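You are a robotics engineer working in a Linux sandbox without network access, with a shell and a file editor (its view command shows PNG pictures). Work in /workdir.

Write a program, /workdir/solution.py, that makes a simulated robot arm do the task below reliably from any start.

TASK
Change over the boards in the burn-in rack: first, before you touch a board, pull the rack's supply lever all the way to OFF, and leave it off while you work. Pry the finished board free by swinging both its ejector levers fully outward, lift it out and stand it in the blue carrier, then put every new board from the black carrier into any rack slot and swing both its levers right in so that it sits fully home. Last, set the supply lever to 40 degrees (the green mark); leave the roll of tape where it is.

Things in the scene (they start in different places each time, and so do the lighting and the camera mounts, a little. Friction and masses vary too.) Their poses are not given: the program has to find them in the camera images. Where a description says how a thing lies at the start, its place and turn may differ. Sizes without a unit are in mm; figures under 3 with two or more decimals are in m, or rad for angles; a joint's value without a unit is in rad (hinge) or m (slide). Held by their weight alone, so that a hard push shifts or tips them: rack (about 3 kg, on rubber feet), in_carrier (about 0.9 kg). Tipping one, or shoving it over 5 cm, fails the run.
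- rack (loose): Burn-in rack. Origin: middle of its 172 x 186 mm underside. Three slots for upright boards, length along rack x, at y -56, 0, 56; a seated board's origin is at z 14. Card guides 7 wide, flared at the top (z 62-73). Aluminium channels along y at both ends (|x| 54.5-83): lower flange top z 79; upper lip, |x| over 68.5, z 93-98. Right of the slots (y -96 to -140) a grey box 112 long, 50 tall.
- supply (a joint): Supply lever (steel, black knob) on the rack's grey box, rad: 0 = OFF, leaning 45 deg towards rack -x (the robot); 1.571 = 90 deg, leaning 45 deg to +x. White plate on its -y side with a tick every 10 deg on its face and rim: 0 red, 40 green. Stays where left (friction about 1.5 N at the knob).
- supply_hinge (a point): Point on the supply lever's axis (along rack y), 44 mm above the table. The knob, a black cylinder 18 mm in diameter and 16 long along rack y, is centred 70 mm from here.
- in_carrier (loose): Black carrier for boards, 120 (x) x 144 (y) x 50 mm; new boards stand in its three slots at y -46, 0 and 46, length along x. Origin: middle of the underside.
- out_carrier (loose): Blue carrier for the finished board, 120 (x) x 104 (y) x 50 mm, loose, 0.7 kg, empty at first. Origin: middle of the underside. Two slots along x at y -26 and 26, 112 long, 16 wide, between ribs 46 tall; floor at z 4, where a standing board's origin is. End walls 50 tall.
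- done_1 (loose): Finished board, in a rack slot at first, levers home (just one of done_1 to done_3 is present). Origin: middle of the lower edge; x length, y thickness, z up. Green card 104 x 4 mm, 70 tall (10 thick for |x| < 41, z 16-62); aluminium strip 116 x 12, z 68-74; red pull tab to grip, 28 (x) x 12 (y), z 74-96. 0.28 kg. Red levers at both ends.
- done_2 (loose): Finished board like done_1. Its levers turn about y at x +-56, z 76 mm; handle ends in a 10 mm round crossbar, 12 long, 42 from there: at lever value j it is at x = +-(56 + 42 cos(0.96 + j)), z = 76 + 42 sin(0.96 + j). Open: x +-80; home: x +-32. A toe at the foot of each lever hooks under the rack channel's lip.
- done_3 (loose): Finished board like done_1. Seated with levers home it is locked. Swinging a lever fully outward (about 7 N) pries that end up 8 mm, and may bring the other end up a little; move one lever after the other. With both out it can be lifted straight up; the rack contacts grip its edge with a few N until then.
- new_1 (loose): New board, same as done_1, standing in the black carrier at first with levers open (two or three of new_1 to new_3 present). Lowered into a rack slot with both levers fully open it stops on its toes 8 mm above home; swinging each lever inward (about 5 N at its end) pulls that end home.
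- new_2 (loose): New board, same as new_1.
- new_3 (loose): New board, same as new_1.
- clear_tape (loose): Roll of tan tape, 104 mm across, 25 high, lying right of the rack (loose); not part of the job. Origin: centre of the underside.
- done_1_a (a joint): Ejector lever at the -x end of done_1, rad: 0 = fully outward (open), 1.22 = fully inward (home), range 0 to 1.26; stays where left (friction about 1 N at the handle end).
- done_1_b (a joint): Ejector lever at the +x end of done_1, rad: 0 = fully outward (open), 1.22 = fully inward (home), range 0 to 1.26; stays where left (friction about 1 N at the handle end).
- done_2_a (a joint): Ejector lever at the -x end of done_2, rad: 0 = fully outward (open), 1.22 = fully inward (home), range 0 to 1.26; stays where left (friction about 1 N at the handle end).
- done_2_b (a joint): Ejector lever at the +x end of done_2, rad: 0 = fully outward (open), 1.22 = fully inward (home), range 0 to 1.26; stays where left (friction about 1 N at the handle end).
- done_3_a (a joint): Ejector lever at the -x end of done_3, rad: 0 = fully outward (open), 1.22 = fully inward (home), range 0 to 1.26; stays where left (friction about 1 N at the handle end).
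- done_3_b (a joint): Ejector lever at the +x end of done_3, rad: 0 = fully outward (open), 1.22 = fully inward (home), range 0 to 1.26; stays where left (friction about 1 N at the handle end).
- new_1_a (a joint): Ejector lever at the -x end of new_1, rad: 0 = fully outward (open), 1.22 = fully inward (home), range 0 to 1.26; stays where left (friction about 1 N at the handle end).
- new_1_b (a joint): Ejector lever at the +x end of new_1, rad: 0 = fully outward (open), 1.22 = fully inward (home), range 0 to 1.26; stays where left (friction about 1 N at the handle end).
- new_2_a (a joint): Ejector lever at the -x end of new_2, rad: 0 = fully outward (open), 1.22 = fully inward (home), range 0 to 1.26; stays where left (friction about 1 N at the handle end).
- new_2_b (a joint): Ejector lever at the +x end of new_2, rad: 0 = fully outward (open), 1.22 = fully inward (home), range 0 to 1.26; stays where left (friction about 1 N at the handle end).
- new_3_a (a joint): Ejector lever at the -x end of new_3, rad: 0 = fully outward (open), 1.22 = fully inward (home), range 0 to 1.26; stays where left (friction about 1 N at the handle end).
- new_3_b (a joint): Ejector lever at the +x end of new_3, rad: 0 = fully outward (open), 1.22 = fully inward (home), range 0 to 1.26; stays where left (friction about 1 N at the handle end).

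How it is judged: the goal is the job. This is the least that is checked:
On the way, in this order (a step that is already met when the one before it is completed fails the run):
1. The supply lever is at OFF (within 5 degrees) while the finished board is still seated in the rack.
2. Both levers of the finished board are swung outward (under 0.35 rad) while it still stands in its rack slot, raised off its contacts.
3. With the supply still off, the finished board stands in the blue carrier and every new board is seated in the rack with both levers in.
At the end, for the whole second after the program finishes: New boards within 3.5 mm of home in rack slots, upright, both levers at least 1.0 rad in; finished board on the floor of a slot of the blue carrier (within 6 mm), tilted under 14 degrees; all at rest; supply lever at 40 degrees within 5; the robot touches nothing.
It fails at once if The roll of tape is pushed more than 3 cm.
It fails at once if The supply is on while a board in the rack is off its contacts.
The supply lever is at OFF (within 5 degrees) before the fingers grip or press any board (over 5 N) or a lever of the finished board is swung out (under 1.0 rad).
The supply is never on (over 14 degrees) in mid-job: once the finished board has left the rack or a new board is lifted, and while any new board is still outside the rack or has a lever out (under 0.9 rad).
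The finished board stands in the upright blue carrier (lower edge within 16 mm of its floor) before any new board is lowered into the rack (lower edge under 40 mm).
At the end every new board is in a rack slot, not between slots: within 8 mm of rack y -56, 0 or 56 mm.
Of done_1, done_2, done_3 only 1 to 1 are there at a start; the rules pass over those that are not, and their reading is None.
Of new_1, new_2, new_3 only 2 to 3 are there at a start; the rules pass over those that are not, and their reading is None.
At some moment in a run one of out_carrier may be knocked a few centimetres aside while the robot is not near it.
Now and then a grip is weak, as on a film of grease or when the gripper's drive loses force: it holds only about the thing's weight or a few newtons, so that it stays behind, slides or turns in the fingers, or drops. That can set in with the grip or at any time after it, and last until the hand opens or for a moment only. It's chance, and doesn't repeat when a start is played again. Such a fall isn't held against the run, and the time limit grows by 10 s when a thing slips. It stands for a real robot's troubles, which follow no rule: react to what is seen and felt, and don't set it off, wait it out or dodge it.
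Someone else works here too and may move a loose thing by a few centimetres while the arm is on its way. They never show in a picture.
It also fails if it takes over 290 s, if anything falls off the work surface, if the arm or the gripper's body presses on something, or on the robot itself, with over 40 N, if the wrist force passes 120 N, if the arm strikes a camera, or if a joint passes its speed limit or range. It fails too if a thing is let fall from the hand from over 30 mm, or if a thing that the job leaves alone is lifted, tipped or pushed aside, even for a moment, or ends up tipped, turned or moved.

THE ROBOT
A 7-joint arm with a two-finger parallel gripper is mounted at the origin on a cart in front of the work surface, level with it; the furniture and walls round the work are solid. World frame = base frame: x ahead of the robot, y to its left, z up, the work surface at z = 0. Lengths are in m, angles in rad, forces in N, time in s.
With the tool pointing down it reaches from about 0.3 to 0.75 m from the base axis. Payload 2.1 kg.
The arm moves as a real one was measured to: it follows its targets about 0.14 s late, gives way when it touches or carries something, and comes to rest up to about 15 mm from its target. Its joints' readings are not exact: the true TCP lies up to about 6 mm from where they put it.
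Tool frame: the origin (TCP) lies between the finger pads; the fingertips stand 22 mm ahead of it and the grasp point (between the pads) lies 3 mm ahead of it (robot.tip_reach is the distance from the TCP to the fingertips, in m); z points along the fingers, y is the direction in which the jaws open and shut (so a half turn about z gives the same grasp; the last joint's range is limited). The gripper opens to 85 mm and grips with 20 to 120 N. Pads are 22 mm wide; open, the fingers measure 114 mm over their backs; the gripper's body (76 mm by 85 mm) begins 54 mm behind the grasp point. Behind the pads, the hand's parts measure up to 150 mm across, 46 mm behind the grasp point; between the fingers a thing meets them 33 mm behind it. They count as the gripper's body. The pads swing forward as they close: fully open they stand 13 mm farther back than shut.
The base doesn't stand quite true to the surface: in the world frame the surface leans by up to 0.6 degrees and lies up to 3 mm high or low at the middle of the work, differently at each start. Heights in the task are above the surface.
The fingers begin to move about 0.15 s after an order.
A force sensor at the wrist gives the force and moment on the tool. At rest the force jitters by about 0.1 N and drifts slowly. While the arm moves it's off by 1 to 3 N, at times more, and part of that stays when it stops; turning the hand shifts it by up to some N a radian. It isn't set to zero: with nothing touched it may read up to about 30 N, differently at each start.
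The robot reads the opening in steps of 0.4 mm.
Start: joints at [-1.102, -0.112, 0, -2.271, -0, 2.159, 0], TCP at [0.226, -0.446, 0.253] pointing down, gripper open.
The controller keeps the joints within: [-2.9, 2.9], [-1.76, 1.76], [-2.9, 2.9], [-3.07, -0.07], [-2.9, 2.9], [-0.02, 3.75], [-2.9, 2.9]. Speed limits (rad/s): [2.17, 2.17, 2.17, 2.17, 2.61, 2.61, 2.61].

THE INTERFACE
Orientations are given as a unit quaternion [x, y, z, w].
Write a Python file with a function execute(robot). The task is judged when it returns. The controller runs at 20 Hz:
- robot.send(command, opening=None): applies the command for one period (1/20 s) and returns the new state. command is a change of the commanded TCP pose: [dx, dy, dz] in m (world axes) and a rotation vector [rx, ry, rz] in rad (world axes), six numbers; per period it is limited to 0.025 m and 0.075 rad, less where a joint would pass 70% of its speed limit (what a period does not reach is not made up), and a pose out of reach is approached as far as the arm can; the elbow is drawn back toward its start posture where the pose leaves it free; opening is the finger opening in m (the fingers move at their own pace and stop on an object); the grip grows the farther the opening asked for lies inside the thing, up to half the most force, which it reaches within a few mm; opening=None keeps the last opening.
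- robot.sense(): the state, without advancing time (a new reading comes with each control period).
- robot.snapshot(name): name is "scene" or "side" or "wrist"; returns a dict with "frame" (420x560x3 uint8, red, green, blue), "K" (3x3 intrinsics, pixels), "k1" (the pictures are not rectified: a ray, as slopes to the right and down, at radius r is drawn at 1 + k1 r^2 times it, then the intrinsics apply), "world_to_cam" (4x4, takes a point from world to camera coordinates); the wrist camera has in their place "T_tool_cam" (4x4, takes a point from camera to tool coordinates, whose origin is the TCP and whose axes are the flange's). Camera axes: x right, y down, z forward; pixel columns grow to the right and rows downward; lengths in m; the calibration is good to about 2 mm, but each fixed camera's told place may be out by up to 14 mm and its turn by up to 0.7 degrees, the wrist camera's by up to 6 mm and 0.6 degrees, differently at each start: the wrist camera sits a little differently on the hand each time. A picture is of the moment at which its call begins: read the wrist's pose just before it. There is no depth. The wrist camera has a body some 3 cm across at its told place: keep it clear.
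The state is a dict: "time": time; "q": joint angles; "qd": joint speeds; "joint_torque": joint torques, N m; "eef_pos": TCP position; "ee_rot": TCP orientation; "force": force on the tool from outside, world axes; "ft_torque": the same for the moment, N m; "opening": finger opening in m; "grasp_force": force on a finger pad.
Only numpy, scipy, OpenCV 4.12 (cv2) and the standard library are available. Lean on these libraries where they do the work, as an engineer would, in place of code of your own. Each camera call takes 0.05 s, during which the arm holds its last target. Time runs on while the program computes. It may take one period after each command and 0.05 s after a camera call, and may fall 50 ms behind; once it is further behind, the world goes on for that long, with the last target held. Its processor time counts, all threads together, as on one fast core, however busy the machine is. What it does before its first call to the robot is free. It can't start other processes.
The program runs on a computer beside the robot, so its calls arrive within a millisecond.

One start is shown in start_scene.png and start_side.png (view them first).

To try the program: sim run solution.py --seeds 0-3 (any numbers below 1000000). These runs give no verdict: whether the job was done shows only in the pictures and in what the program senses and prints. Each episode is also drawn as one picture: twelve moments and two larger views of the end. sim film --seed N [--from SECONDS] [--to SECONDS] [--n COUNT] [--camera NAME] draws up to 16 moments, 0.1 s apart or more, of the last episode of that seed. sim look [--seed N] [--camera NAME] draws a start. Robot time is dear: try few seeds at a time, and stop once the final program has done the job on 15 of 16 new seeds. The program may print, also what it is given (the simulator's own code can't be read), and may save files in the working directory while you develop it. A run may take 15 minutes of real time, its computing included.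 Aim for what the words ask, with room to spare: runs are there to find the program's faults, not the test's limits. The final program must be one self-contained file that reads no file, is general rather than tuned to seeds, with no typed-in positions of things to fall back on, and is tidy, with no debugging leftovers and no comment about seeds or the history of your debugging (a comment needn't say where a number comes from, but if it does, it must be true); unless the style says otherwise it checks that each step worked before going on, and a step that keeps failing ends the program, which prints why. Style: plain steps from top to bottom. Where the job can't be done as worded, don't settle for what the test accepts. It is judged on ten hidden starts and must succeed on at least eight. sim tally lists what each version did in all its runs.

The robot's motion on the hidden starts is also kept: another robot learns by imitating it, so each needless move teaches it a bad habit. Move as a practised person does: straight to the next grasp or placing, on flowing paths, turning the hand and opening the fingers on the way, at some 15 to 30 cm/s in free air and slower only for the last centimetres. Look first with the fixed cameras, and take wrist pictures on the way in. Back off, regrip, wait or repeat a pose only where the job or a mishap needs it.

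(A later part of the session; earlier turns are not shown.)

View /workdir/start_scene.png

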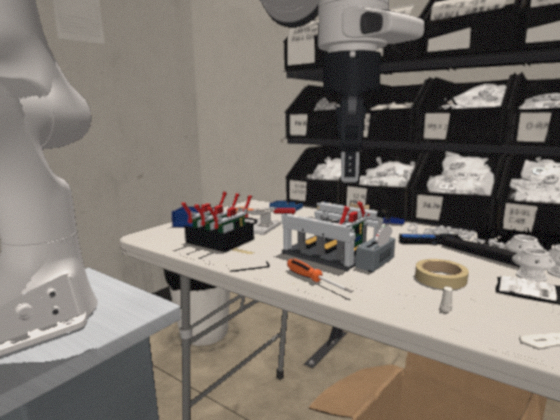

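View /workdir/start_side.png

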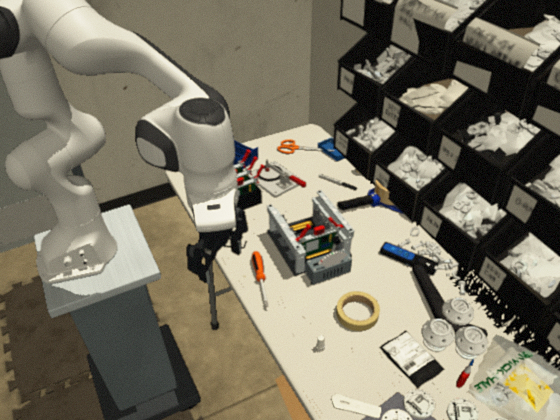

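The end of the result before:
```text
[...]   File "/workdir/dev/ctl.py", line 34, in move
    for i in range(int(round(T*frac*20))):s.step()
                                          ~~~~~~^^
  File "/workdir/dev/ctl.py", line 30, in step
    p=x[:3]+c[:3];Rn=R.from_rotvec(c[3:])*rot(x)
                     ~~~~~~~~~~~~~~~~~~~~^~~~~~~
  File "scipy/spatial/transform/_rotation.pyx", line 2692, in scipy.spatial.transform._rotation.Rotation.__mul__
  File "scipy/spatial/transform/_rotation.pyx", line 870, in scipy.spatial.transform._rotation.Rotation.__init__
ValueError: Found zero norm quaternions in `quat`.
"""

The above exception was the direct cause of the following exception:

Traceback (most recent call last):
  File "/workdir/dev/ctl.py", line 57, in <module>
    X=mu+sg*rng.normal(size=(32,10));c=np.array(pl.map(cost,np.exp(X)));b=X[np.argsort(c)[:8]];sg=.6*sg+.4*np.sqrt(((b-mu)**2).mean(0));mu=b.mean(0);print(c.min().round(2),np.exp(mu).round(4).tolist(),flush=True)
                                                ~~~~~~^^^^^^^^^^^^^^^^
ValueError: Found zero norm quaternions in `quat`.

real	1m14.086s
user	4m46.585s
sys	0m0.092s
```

```bash
cd /workdir; python3 - <<'E'
src=open('dev/kin.py').read().split('LM=')[0]+open('dev/ctl.py').read().replace('from surr import *','from scipy.spatial.transform import Rotation as R').split('def trial')[0]
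src+='''
import pickle
def execute(robot):
    pics=[]
    def snap(n):
        s=robot.sense(); d=robot.snapshot(n); d['s']=s; d['name']=n; pics.append(d)
    snap('scene');snap('side');snap('wrist')
    a=Arm(robot,[.155,2,1,2.5,6,.002,.9,.085,.08,.008])
    for g,T,f,tag in [((.5,-.33,.25,0),2,.8,3),((.57,-.38,.18,0),1.2,1,3),((.48,-.39,.18,0),1.1,1,1),((.52,-.27,.21,0),1.2,1,3),((.52,-.27,.17,0),.6,1,3),((.46,-.275,.178,0),1.2,1,1),((.58,-.265,.178,0),1.6,1,3),((.48,-.1,.25,0),1.5,1,3),((.45,.1,.28,0),1.5,1,3),((.45,.2,.22,0),1,1,3),((.452,.198,.21,0),.4,1.5,2),((.452,.198,.17,0),1,1.5,3),((.44,-.03,.19,0),1.6,1.3,3)]:
        a.move(g,T,f,tag)
        if tag==3: snap('wrist')
    key=int(abs(pics[1]['world_to_cam'][0,3])*1e7)%100000;print(key)
    pickle.dump((pics,a.log),open(f'/workdir/data/t{key}.pkl','wb'))
'''
open('dev/probe3.py','w').write(src)
E
sim run dev/probe3.py --seeds 1-4
cat > dev/a.py <<'E'
import pickle,numpy as np,glob
from plot import plot
o=[]
for f in sorted(glob.glob('data/t*.pkl'))[:2]:
    pics,L=pickle.load(open(f,'rb'));t=[l[0] for l in L];e=np.array([l[1] for l in L]);c=np.array([l[3] for l in L])
    o+=[('e',t,np.clip(e[:,:3]*1e3,-6,6)),('r',t,np.degrees(e[:,3:])),('c',t,c[:,:3]*1e3)]
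plot(o,'pics/a.png')
E
python3 dev/a.py
```

View /workdir/pics/a.png

```text
seed 1: ran (18.65 s)
  peaks (forces smoothed over 0.04 s; joint_speed as a share of its limit): {'wrist_N': 1.21, 'joint_speed': 0.3}
  printed:
    79550
seed 2: ran (18.65 s)
  peaks (forces smoothed over 0.04 s; joint_speed as a share of its limit): {'wrist_N': 1.23, 'joint_speed': 0.3}; upsets: ['out_carrier was moved 19 mm at 13.9 s']
  printed:
    78015
seed 3: ran (18.65 s)
  peaks (forces smoothed over 0.04 s; joint_speed as a share of its limit): {'wrist_N': 1.24, 'joint_speed': 0.3}; upsets: ['out_carrier was moved 25 mm at 11.4 s']
  printed:
    20337
seed 4: ran (18.65 s)
  peaks (forces smoothed over 0.04 s; joint_speed as a share of its limit): {'wrist_N': 1.2, 'joint_speed': 0.3}
  printed:
    46418
seed 1 drawn, picture: /workdir/pics/film_30_1.png
seed 2 drawn, picture: /workdir/pics/film_30_2.png
seed 3 drawn, picture: /workdir/pics/film_30_3.png
seed 4 drawn, picture: /workdir/pics/film_30_4.png
4 run
```

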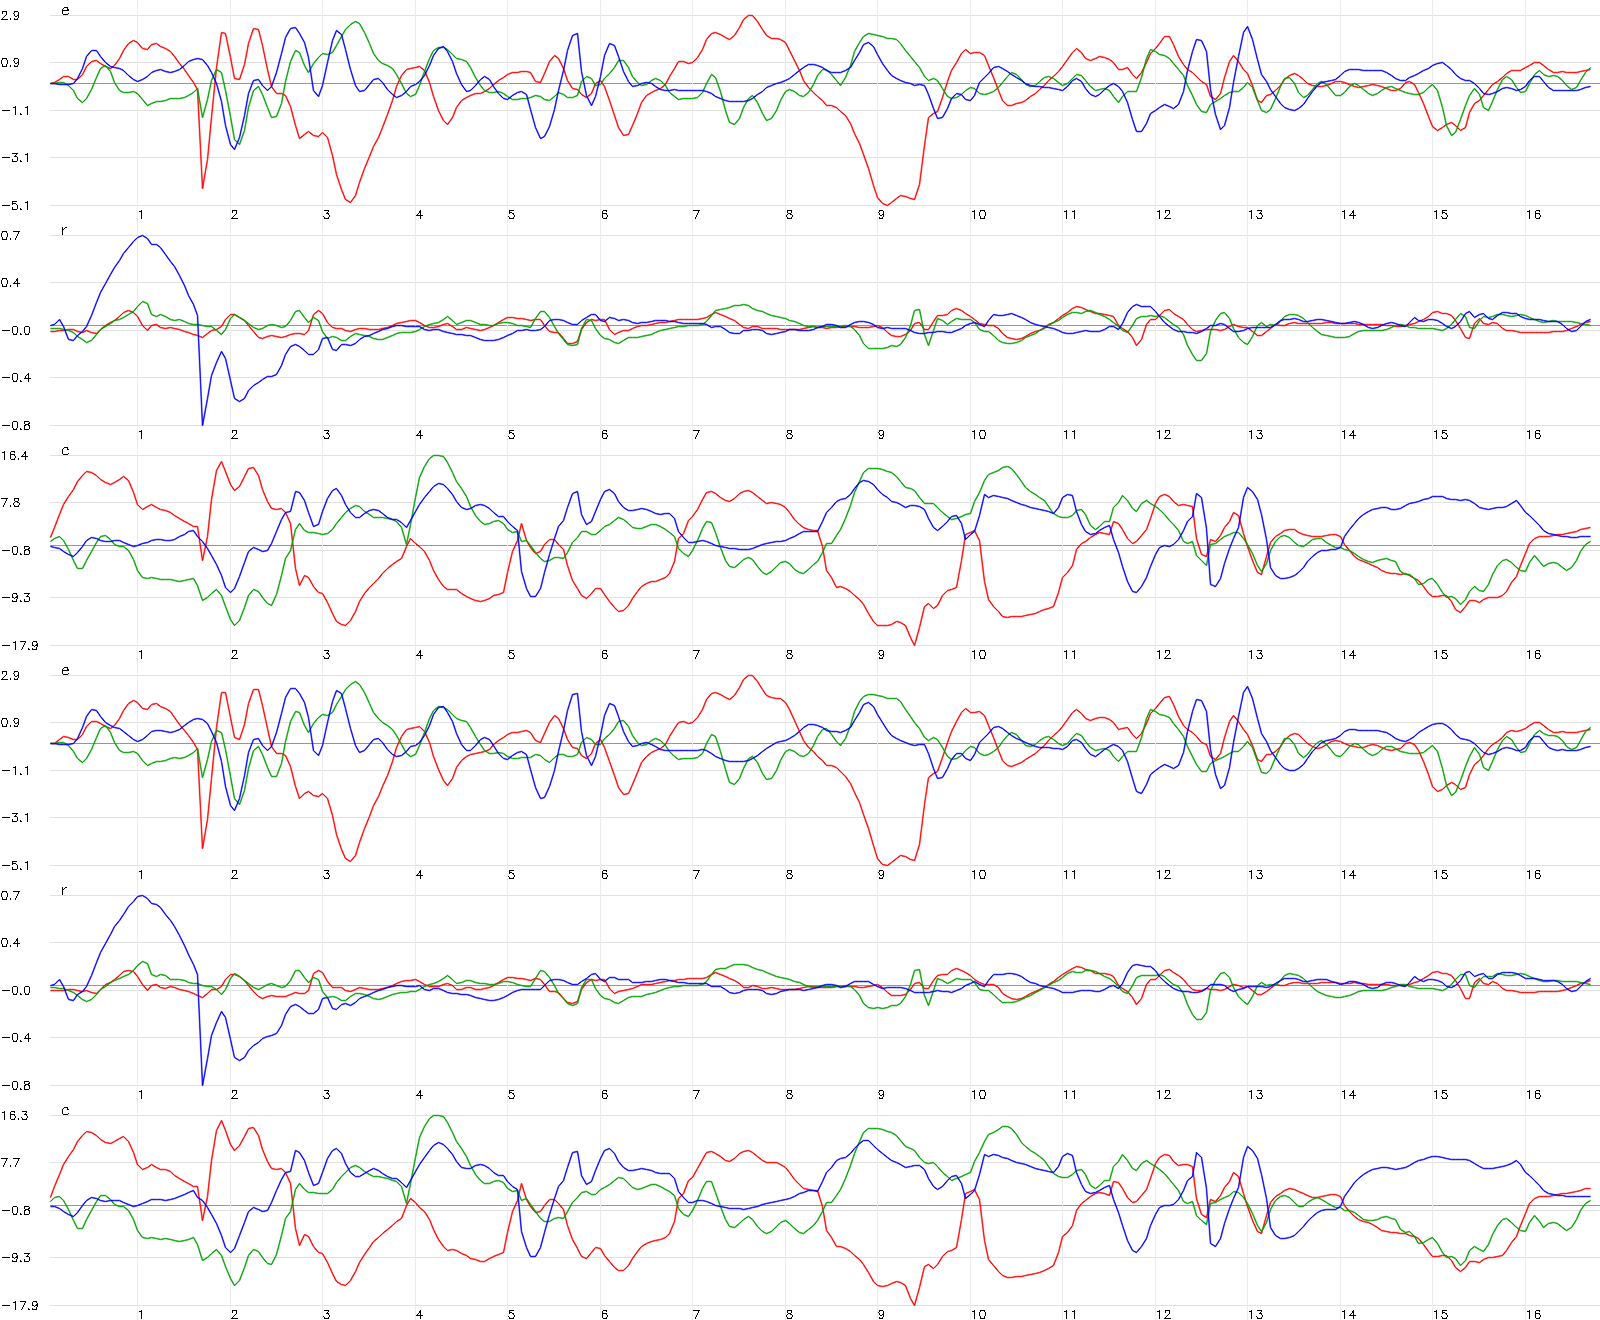

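```bash
cd /workdir; cat > dev/a.py <<'E'
import pickle,numpy as np,glob,cv2
rows=[]
for f in sorted(glob.glob('data/t*.pkl')):
    pics,L=pickle.load(open(f,'rb'));fr=[p['frame'][:,:,::-1] for p in pics if p['name']=='wrist']
    rows.append(np.hstack([fr[i] for i in (1,4,7,8)]))
cv2.imwrite('pics/a.png',cv2.resize(np.vstack(rows),None,fx=.85,fy=.85,interpolation=cv2.INTER_AREA))
E
python3 dev/a.py; python3 dev/z.py data/t79550.pkl 2 4 9 10
```

View /workdir/pics/a.png

View /workdir/pics/z9.png

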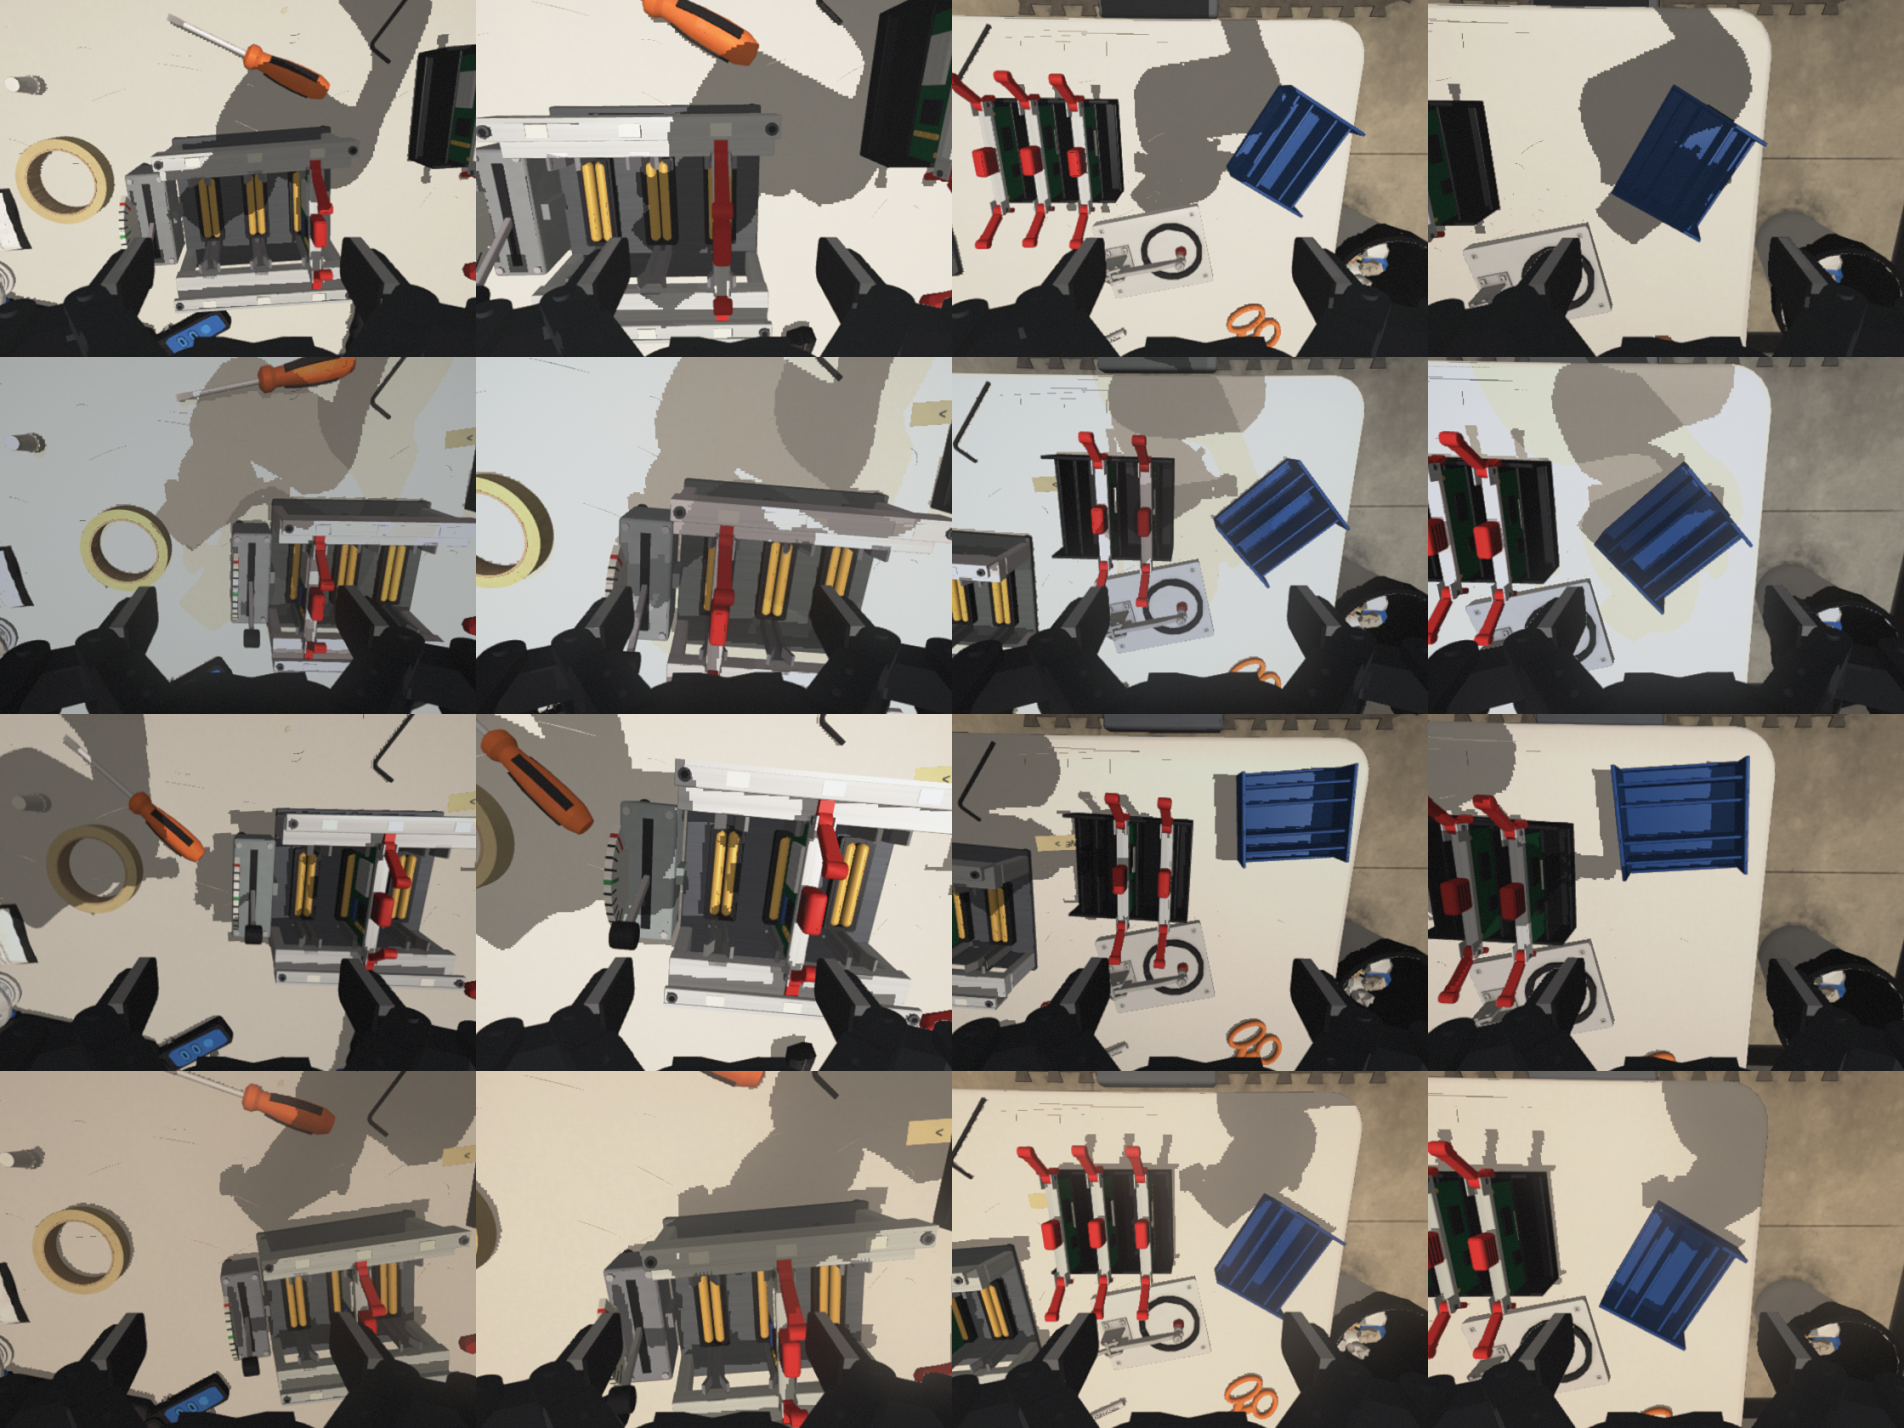

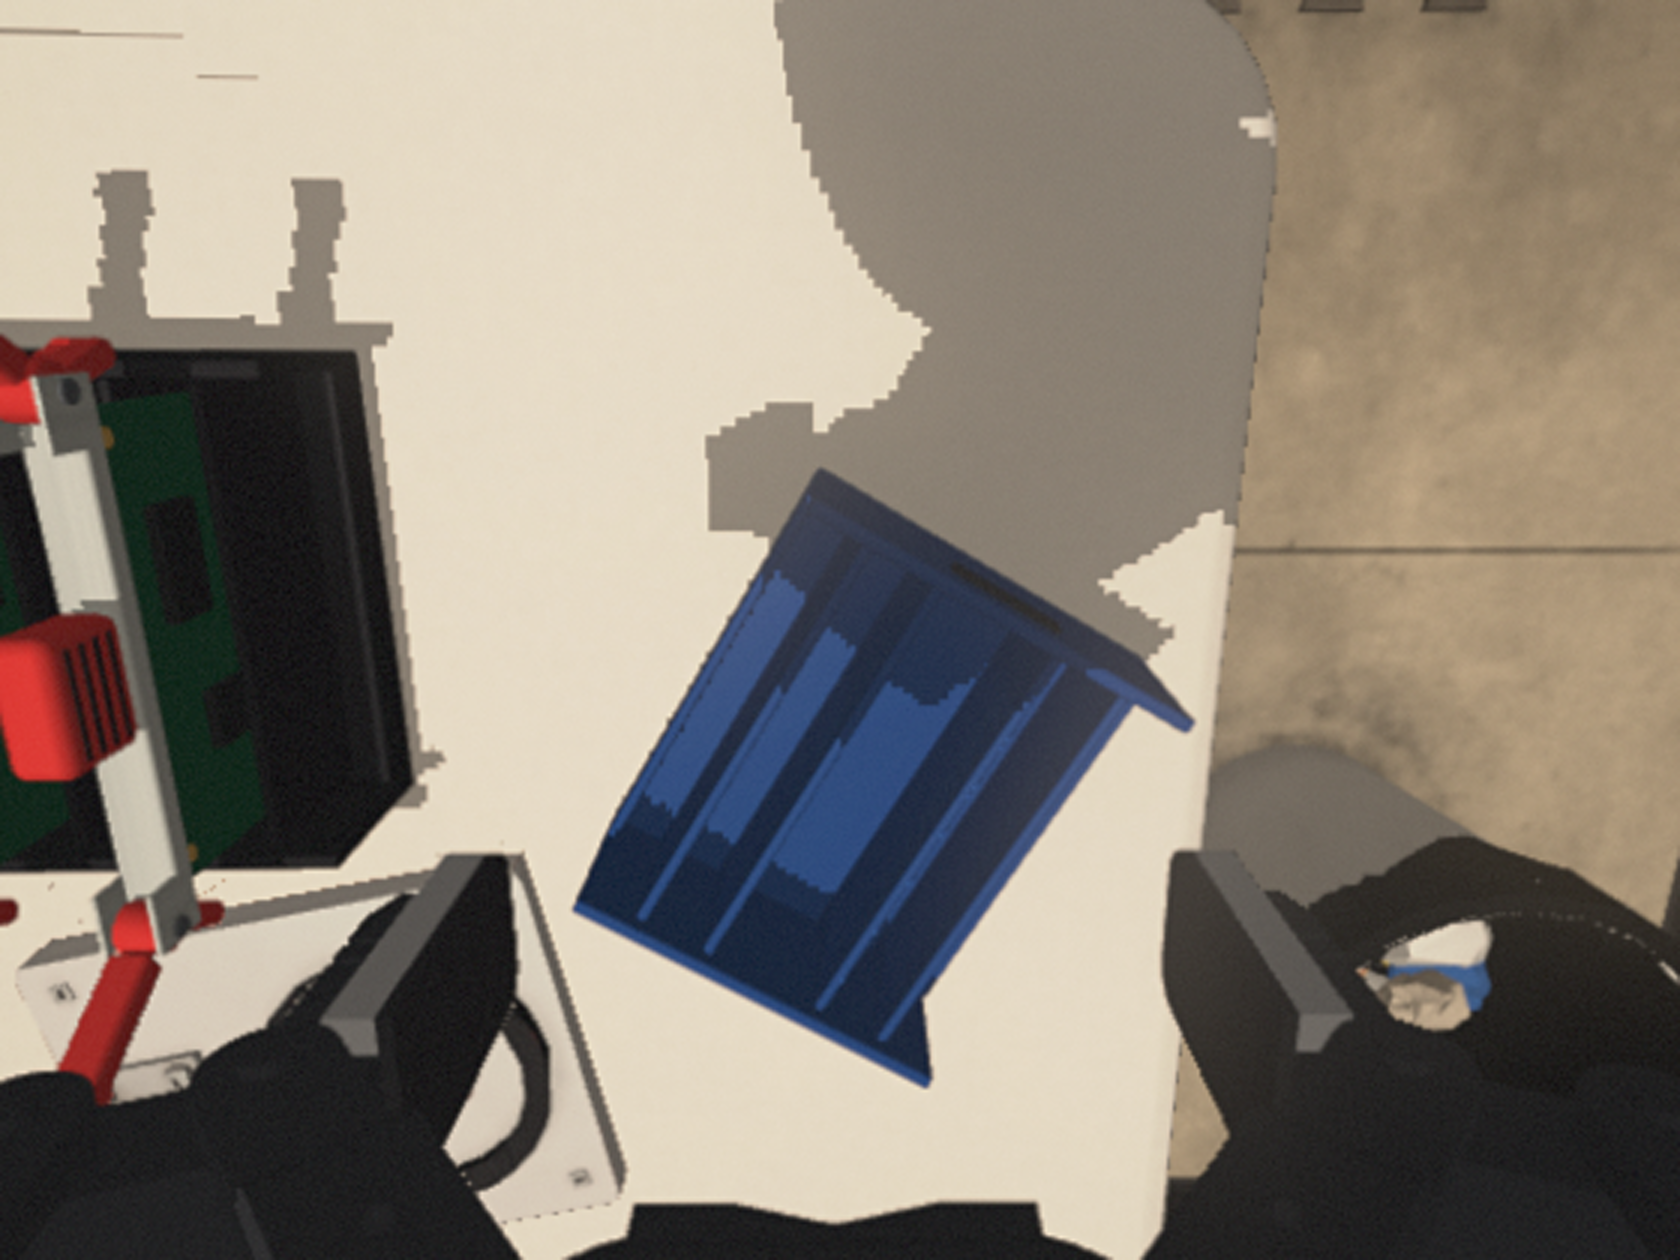

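```bash
cd /workdir; cat > dev/vis.py <<'E'
import itertools
import cv2
import numpy as np
from scipy.spatial.transform import Rotation
cv2.setNumThreads(1)
MM = 1e-3

def matrix(pose):
    x, y, z, roll, pitch, yaw = pose[:6]
    T = np.eye(4)
    T[:3, :3] = cv2.Rodrigues(np.array([0., 0., yaw]))[0] @ cv2.Rodrigues(np.array([roll, pitch, 0.]))[0]
    T[:3, 3] = x, y, z
    return T

def apply(T, points):
    return np.asarray(points) @ T[:3, :3].T + T[:3, 3]

def box(xs, ys, zs):
    return np.array(list(itertools.product(xs, ys, zs)), float) * MM

def ring(radius, n=16):
    a = np.arange(n) * 2 * np.pi / n
    return radius * np.cos(a), radius * np.sin(a)

def roller(centre, radius, length, bevel=0.0):
    rims = []
    for r, half in ((radius, length / 2 - bevel), (radius - bevel, length / 2)):
        c, s = ring(r)
        rims += [np.c_[c, np.full(len(c), y), s] for y in (-half, half)]
    return (np.vstack(rims) + centre) * MM

def rounded(xs, ys, zs, radius):
    """Box with rounded edges"""
    d = np.array([v for v in itertools.product((-1, 0, 1), repeat=3) if any(v)], float)
    d /= np.linalg.norm(d, axis=1, keepdims=True)
    out=[]
    for s in itertools.product((0,1),repeat=3):
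        sg=np.array(s)*2-1
        c=np.array([xs[s[0]],ys[s[1]],zs[s[2]]])-sg*radius
        out.append(c+radius*d[(d*sg>=0).all(1)])
    return np.vstack(out)*MM

class View:
    def __init__(self, shot, to_cam):
        self.rgb, self.K, self.k1, self.to_cam = shot['frame'], shot['K'], shot['k1'], to_cam
        self.hsv = cv2.cvtColor(cv2.GaussianBlur(self.rgb,(3,3),0.6), cv2.COLOR_RGB2HSV)
        self.hidden = np.zeros(self.rgb.shape[:2], np.uint8)
        self.cache = {}
    def project(self, points):
        p = apply(self.to_cam, points)
        s = p[..., :2] / np.maximum(p[..., 2:], 0.01)
        r2 = np.minimum((s * s).sum(-1, keepdims=True), 1.5)
        return s * (1 + self.k1 * r2) * self.K[0, 0] + self.K[:2, 2]
    def colour(self, name):
        if name not in self.cache:
            ranges, mix = COLOURS[name]
            mask = sum(cv2.inRange(self.hsv, lo, hi) for lo, hi in ranges)
            self.cache[name] = (mask / np.float32(255), cv2.transform(self.rgb.astype(np.float32), np.float32([mix])))
        return self.cache[name]
    def paint(self, mask, parts):
        for part in parts:
            cv2.fillConvexPoly(mask, cv2.convexHull(np.int32(self.project(part) * 16)), 1, shift=4)
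        return mask

COLOURS = {
 'red': ([((0,115,40),(5,255,255)),((172,115,40),(180,255,255))], (1,-.5,-.5)),
 'gold': ([((14,110,55),(28,255,255))], (.5,.5,-1)),
 'blue': ([((102,95,20),(120,255,255))], (-1,0,1)),
 'green': ([((60,90,20),(90,255,255))], (-1,1,0)),
 'dark': ([((0,0,0),(180,255,70))], (-.33,-.33,-.33)),
}
def sample(image, uv, border=0):
    uv = np.float32(uv)
    return cv2.remap(image, uv if uv.ndim==3 else uv[None], None, cv2.INTER_LINEAR, borderValue=border).reshape(uv.shape[:-1])

def outline(view, parts, hidden):
    """parts: list of (colour, vertices)"""
    rows=[];start=0
    cover={}
    for colour, part in parts:
        view.paint(cover.setdefault(colour,np.zeros_like(hidden)),[part])
    for k,(colour, part) in enumerate(parts):
        uv=view.project(part); a=cv2.convexHull(np.float32(uv),returnPoints=False)[:,0]; b=np.roll(a,-1)
        d=uv[b]-uv[a]; L=np.linalg.norm(d,axis=1)+1e-9; end=np.cumsum(L)
        s=np.linspace(0,end[-1],int(np.clip(end[-1]/3,12,150)),endpoint=False)+.01
        i=np.searchsorted(end,s); t=1-(end[i]-s)/L[i]
        n=np.c_[d[i,1],-d[i,0]]/L[i,None]; p=uv[a[i]]+t[:,None]*d[i]
        ok=(sample(cover[colour],p+2.5*n)==0)&(sample(hidden,p+2*n,1)==0)&(sample(hidden,p-2*n,1)==0)
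        rows.append(np.c_[a[i]+start,b[i]+start,t,p,n,np.full(len(s),k)][ok]); start+=len(part)
    return np.vstack(rows)

def edge_offsets(view, colour, p, n, reach):
    mask, signal = view.colour(colour)
    s=np.arange(-reach-3,reach+4.)
    uv=p[:,None]+s[None,:,None]*n[:,None]
    v=sample(signal,uv); m=sample(mask,uv)
    g=np.zeros_like(v); g[:,1:-1]=v[:,:-2]-v[:,2:]
    mid=g[:,3:-3]; before=g[:,2:-4]; after=g[:,4:-2]
    if colour=='dark':
        ok=(-v[:,1:-5]<.75*-v[:,5:-1])
    else:
        ok=(np.maximum(m[:,1:-5],m[:,2:-4])>.5)&(m[:,5:-1]<.5)
    ok&=(mid>=before)&(mid>after)&(mid>8)
    score=ok*np.sqrt(np.abs(mid))/(1+(s[3:-3]/reach*1.5)**2)
    i=score.argmax(1); r=np.arange(len(p))
    a,b,c=before[r,i],mid[r,i],after[r,i]
    return np.where(score[r,i]>0, s[3:-3][i]+.5*(a-c)/np.minimum(a-2*b+c,-1e-6), np.nan)

def measure(view, parts, hidden, reach):
    o=outline(view,parts,hidden); d=np.full(len(o),np.nan)
    names=np.array([c for c,_ in parts])[o[:,7].astype(int)]
    for c in set(names):
        k=names==c; d[k]=edge_offsets(view,c,o[k,3:5],o[k,5:7],reach)
    return o,d

def fit(view, model, start, sigma, prior=None, reaches=(10,6,3,3), screen=None):
    x=np.array(start,float); sigma=np.array(sigma,float); prior=x.copy() if prior is None else np.array(prior,float)
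    free=np.flatnonzero(sigma)
    pix=lambda v: view.project(np.vstack([p for _,p in model(v)]))
    for it,reach in enumerate(reaches):
        if it in (0,2):
            base=pix(x); grad=np.stack([(pix(x+1e-3*sigma*(np.arange(len(x))==k))-base)*1e3 for k in free],-1)
            hidden=view.hidden if screen is None else view.paint(view.hidden.copy(),screen(x))
        o,d=measure(view,model(x),hidden,reach)
        ok=np.isfinite(d); a,b,t,n,dd=o[ok,0].astype(int),o[ok,1].astype(int),o[ok,2,None,None],o[ok,5:7],d[ok]
        A=np.einsum('ni,nik->nk',n,grad[a]*(1-t)+grad[b]*t)
        step=np.zeros(len(free)); back=(prior-x)[free]/sigma[free]
        for scale in (reach/2,reach/3,reach/5,reach/6):
            w=.3/(1+((dd-A@step)/scale)**2)
            H=A.T@(A*w[:,None])+np.eye(len(free))
            step=np.linalg.solve(H,A.T@(w*dd)+back)
        x[free]+=step*sigma[free]
    good=np.abs(dd-A@step)<1.2
    view.dbg=(o,d); view.sd=np.sqrt(np.diag(np.linalg.inv(H)))*sigma[free]
    return x, good.sum()/max(len(o),1), good.sum()

def search(view, marks, centre, span, yaws, cell=3*MM):
    """marks: (colour, weight, points). returns score[yaw,ix,iy], xs, ys"""
    pad=int(max(np.hypot(p[:,0],p[:,1]).max() for _,_,p in marks)/cell)+2
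    half=(np.broadcast_to(span,2)/cell).astype(int)
    xs,ys=(centre[k]+cell*np.arange(-half[k]-pad,half[k]+pad+1) for k in (0,1))
    grid=np.stack(np.meshgrid(xs,ys,[0.],indexing='ij'),-1)[:,:,0].astype(np.float32)
    nx,ny=2*half+1
    score=np.zeros((len(yaws),nx,ny),np.float32);maps={};uvs={}
    for colour,weight,points in marks:
        if colour not in maps: maps[colour]=cv2.blur(np.where(view.hidden,np.float32(.3),view.colour(colour)[0]),(3,3))
        for z in np.unique(points[:,2]):
            if z not in uvs: uvs[z]=view.project(grid+[0,0,z+centre[2]])
            plane=sample(maps[colour],uvs[z],.3)*np.float32(weight/len(points))
            pts=points[points[:,2]==z,:2]
            for k,yaw in enumerate(yaws):
                c,s=np.cos(yaw),np.sin(yaw)
                for i,j in np.rint(pts@[[c,s],[-s,c]]/cell).astype(int)+pad:
                    score[k]+=plane[i:i+nx,j:j+ny]
    k,i,j=np.unravel_index(score.argmax(),score.shape)
    return np.array([xs[i+pad],ys[j+pad],centre[2],0,0,yaws[k]]), float(score.max())

def tool_matrix(s):
    T=np.eye(4);T[:3,:3]=Rotation.from_quat(s['ee_rot']).as_matrix();T[:3,3]=s['eef_pos'];return T
def draw(view,f=3,parts=None,dbg=True):
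    im=cv2.resize(view.rgb[:,:,::-1],None,fx=f,fy=f,interpolation=cv2.INTER_CUBIC)
    for c,p in parts or []:
        cv2.polylines(im,[cv2.convexHull(np.int32(((view.project(p)+.5)*f-.5)*16))],True,(255,255,0),1,cv2.LINE_AA,4)
    if dbg and hasattr(view,'dbg'):
        o,d=view.dbg
        for r,e in zip(o,d):
            cv2.circle(im,tuple(np.int32(((r[3:5]+np.nan_to_num(e)*r[5:7]+.5)*f-.5)*16)),20,(0,255,0) if abs(e)<1.2 else (255,0,255),-1,cv2.LINE_AA,4)
    return im
E
cat > dev/fing.py <<'E'
import pickle,glob,time
from vis import *
np.set_printoptions(precision=2,suppress=True,linewidth=150)
def pads(op,th=7.,tip=9.):
    h=op/MM/2
    return [box((-11,11),(s*h,s*(h+th)),(tip-37.5,tip)) for s in(-1,1)]
ims=[];X=[]
for f in sorted(glob.glob('data/f_*.pkl')):
    D=pickle.load(open(f,'rb'));sh=D['wrist'];v=View(sh,np.linalg.inv(sh['T_tool_cam']));op=D['s']['opening']
    model=lambda x:[('dark',apply(matrix(x),p)) for p in pads(op,x[6])]
    t=time.time();x,q,n=fit(v,model,np.r_[np.zeros(6),7],[4*MM]*3+[.004]*3+[1],reaches=(18,12,6,3,3));print(f,op,x[:3]*1e3,np.degrees(x[3:6]),x[6].round(2),q.round(2),n,round(time.time()-t,3));X.append(x)
    im=draw(v,3,model(x));ims.append(np.hstack([im[790:1150,290:600],im[790:1150,1110:1420]]))
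print(np.mean(X,0)*1e3,v.sd*1e3)
cv2.imwrite('pics/a.png',np.vstack([np.hstack(ims[i:i+3]) for i in range(0,12,3)]))
E
python3 dev/fing.py
```

View /workdir/pics/a.png

```text
data/f_0.pkl 0.08556 [ 0.77 -1.53 -5.36] [-0.06  0.01 -0.05] 6.51 0.4 86 0.009
data/f_20337.pkl 0.08556 [ 0.19  0.13 -3.72] [-0.07  0.03 -0.04] 9.51 0.39 87 0.006
data/f_21729.pkl 0.08556 [ 3.43 -1.53 -2.98] [-0.06  0.02 -0.05] 9.61 0.44 97 0.006
data/f_37531.pkl 0.08556 [ 1.84  2.43 -2.66] [0.03 0.02 0.07] 9.27 0.36 80 0.006
data/f_41229.pkl 0.08556 [-3.22 -0.91 -0.19] [-0.04  0.03 -0.07] 9.36 0.29 63 0.005
data/f_46418.pkl 0.08556 [-0.46  0.11  2.58] [-0.05  0.03 -0.04] 9.39 0.3 63 0.005
data/f_51353.pkl 0.08556 [ 0.45  2.02 -2.66] [ 0.01  0.02 -0.  ] 9.72 0.45 99 0.005
data/f_52992.pkl 0.08556 [4.09 4.   1.2 ] [-0.11  0.02 -0.06] 9.71 0.45 95 0.005
data/f_54678.pkl 0.08556 [ 5.26 -1.22  0.49] [0.15 0.01 0.11] 9.77 0.44 95 0.005
data/f_78015.pkl 0.08556 [ 5.07 -0.32 -0.86] [0.13 0.02 0.11] 9.8 0.44 96 0.005
data/f_79550.pkl 0.08556 [ 3.14  4.35 -2.12] [-0.07 -0.   -0.06] 6.48 0.39 79 0.005
data/f_93747.pkl 0.08556 [ 0.64 -1.95 -2.57] [0.07 0.01 0.04] 9.61 0.45 99 0.005
[   1.77    0.46   -1.57   -0.08    0.31   -0.07 9060.98] [  0.25   0.11   0.39   3.32   3.9    3.39 234.15]
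```

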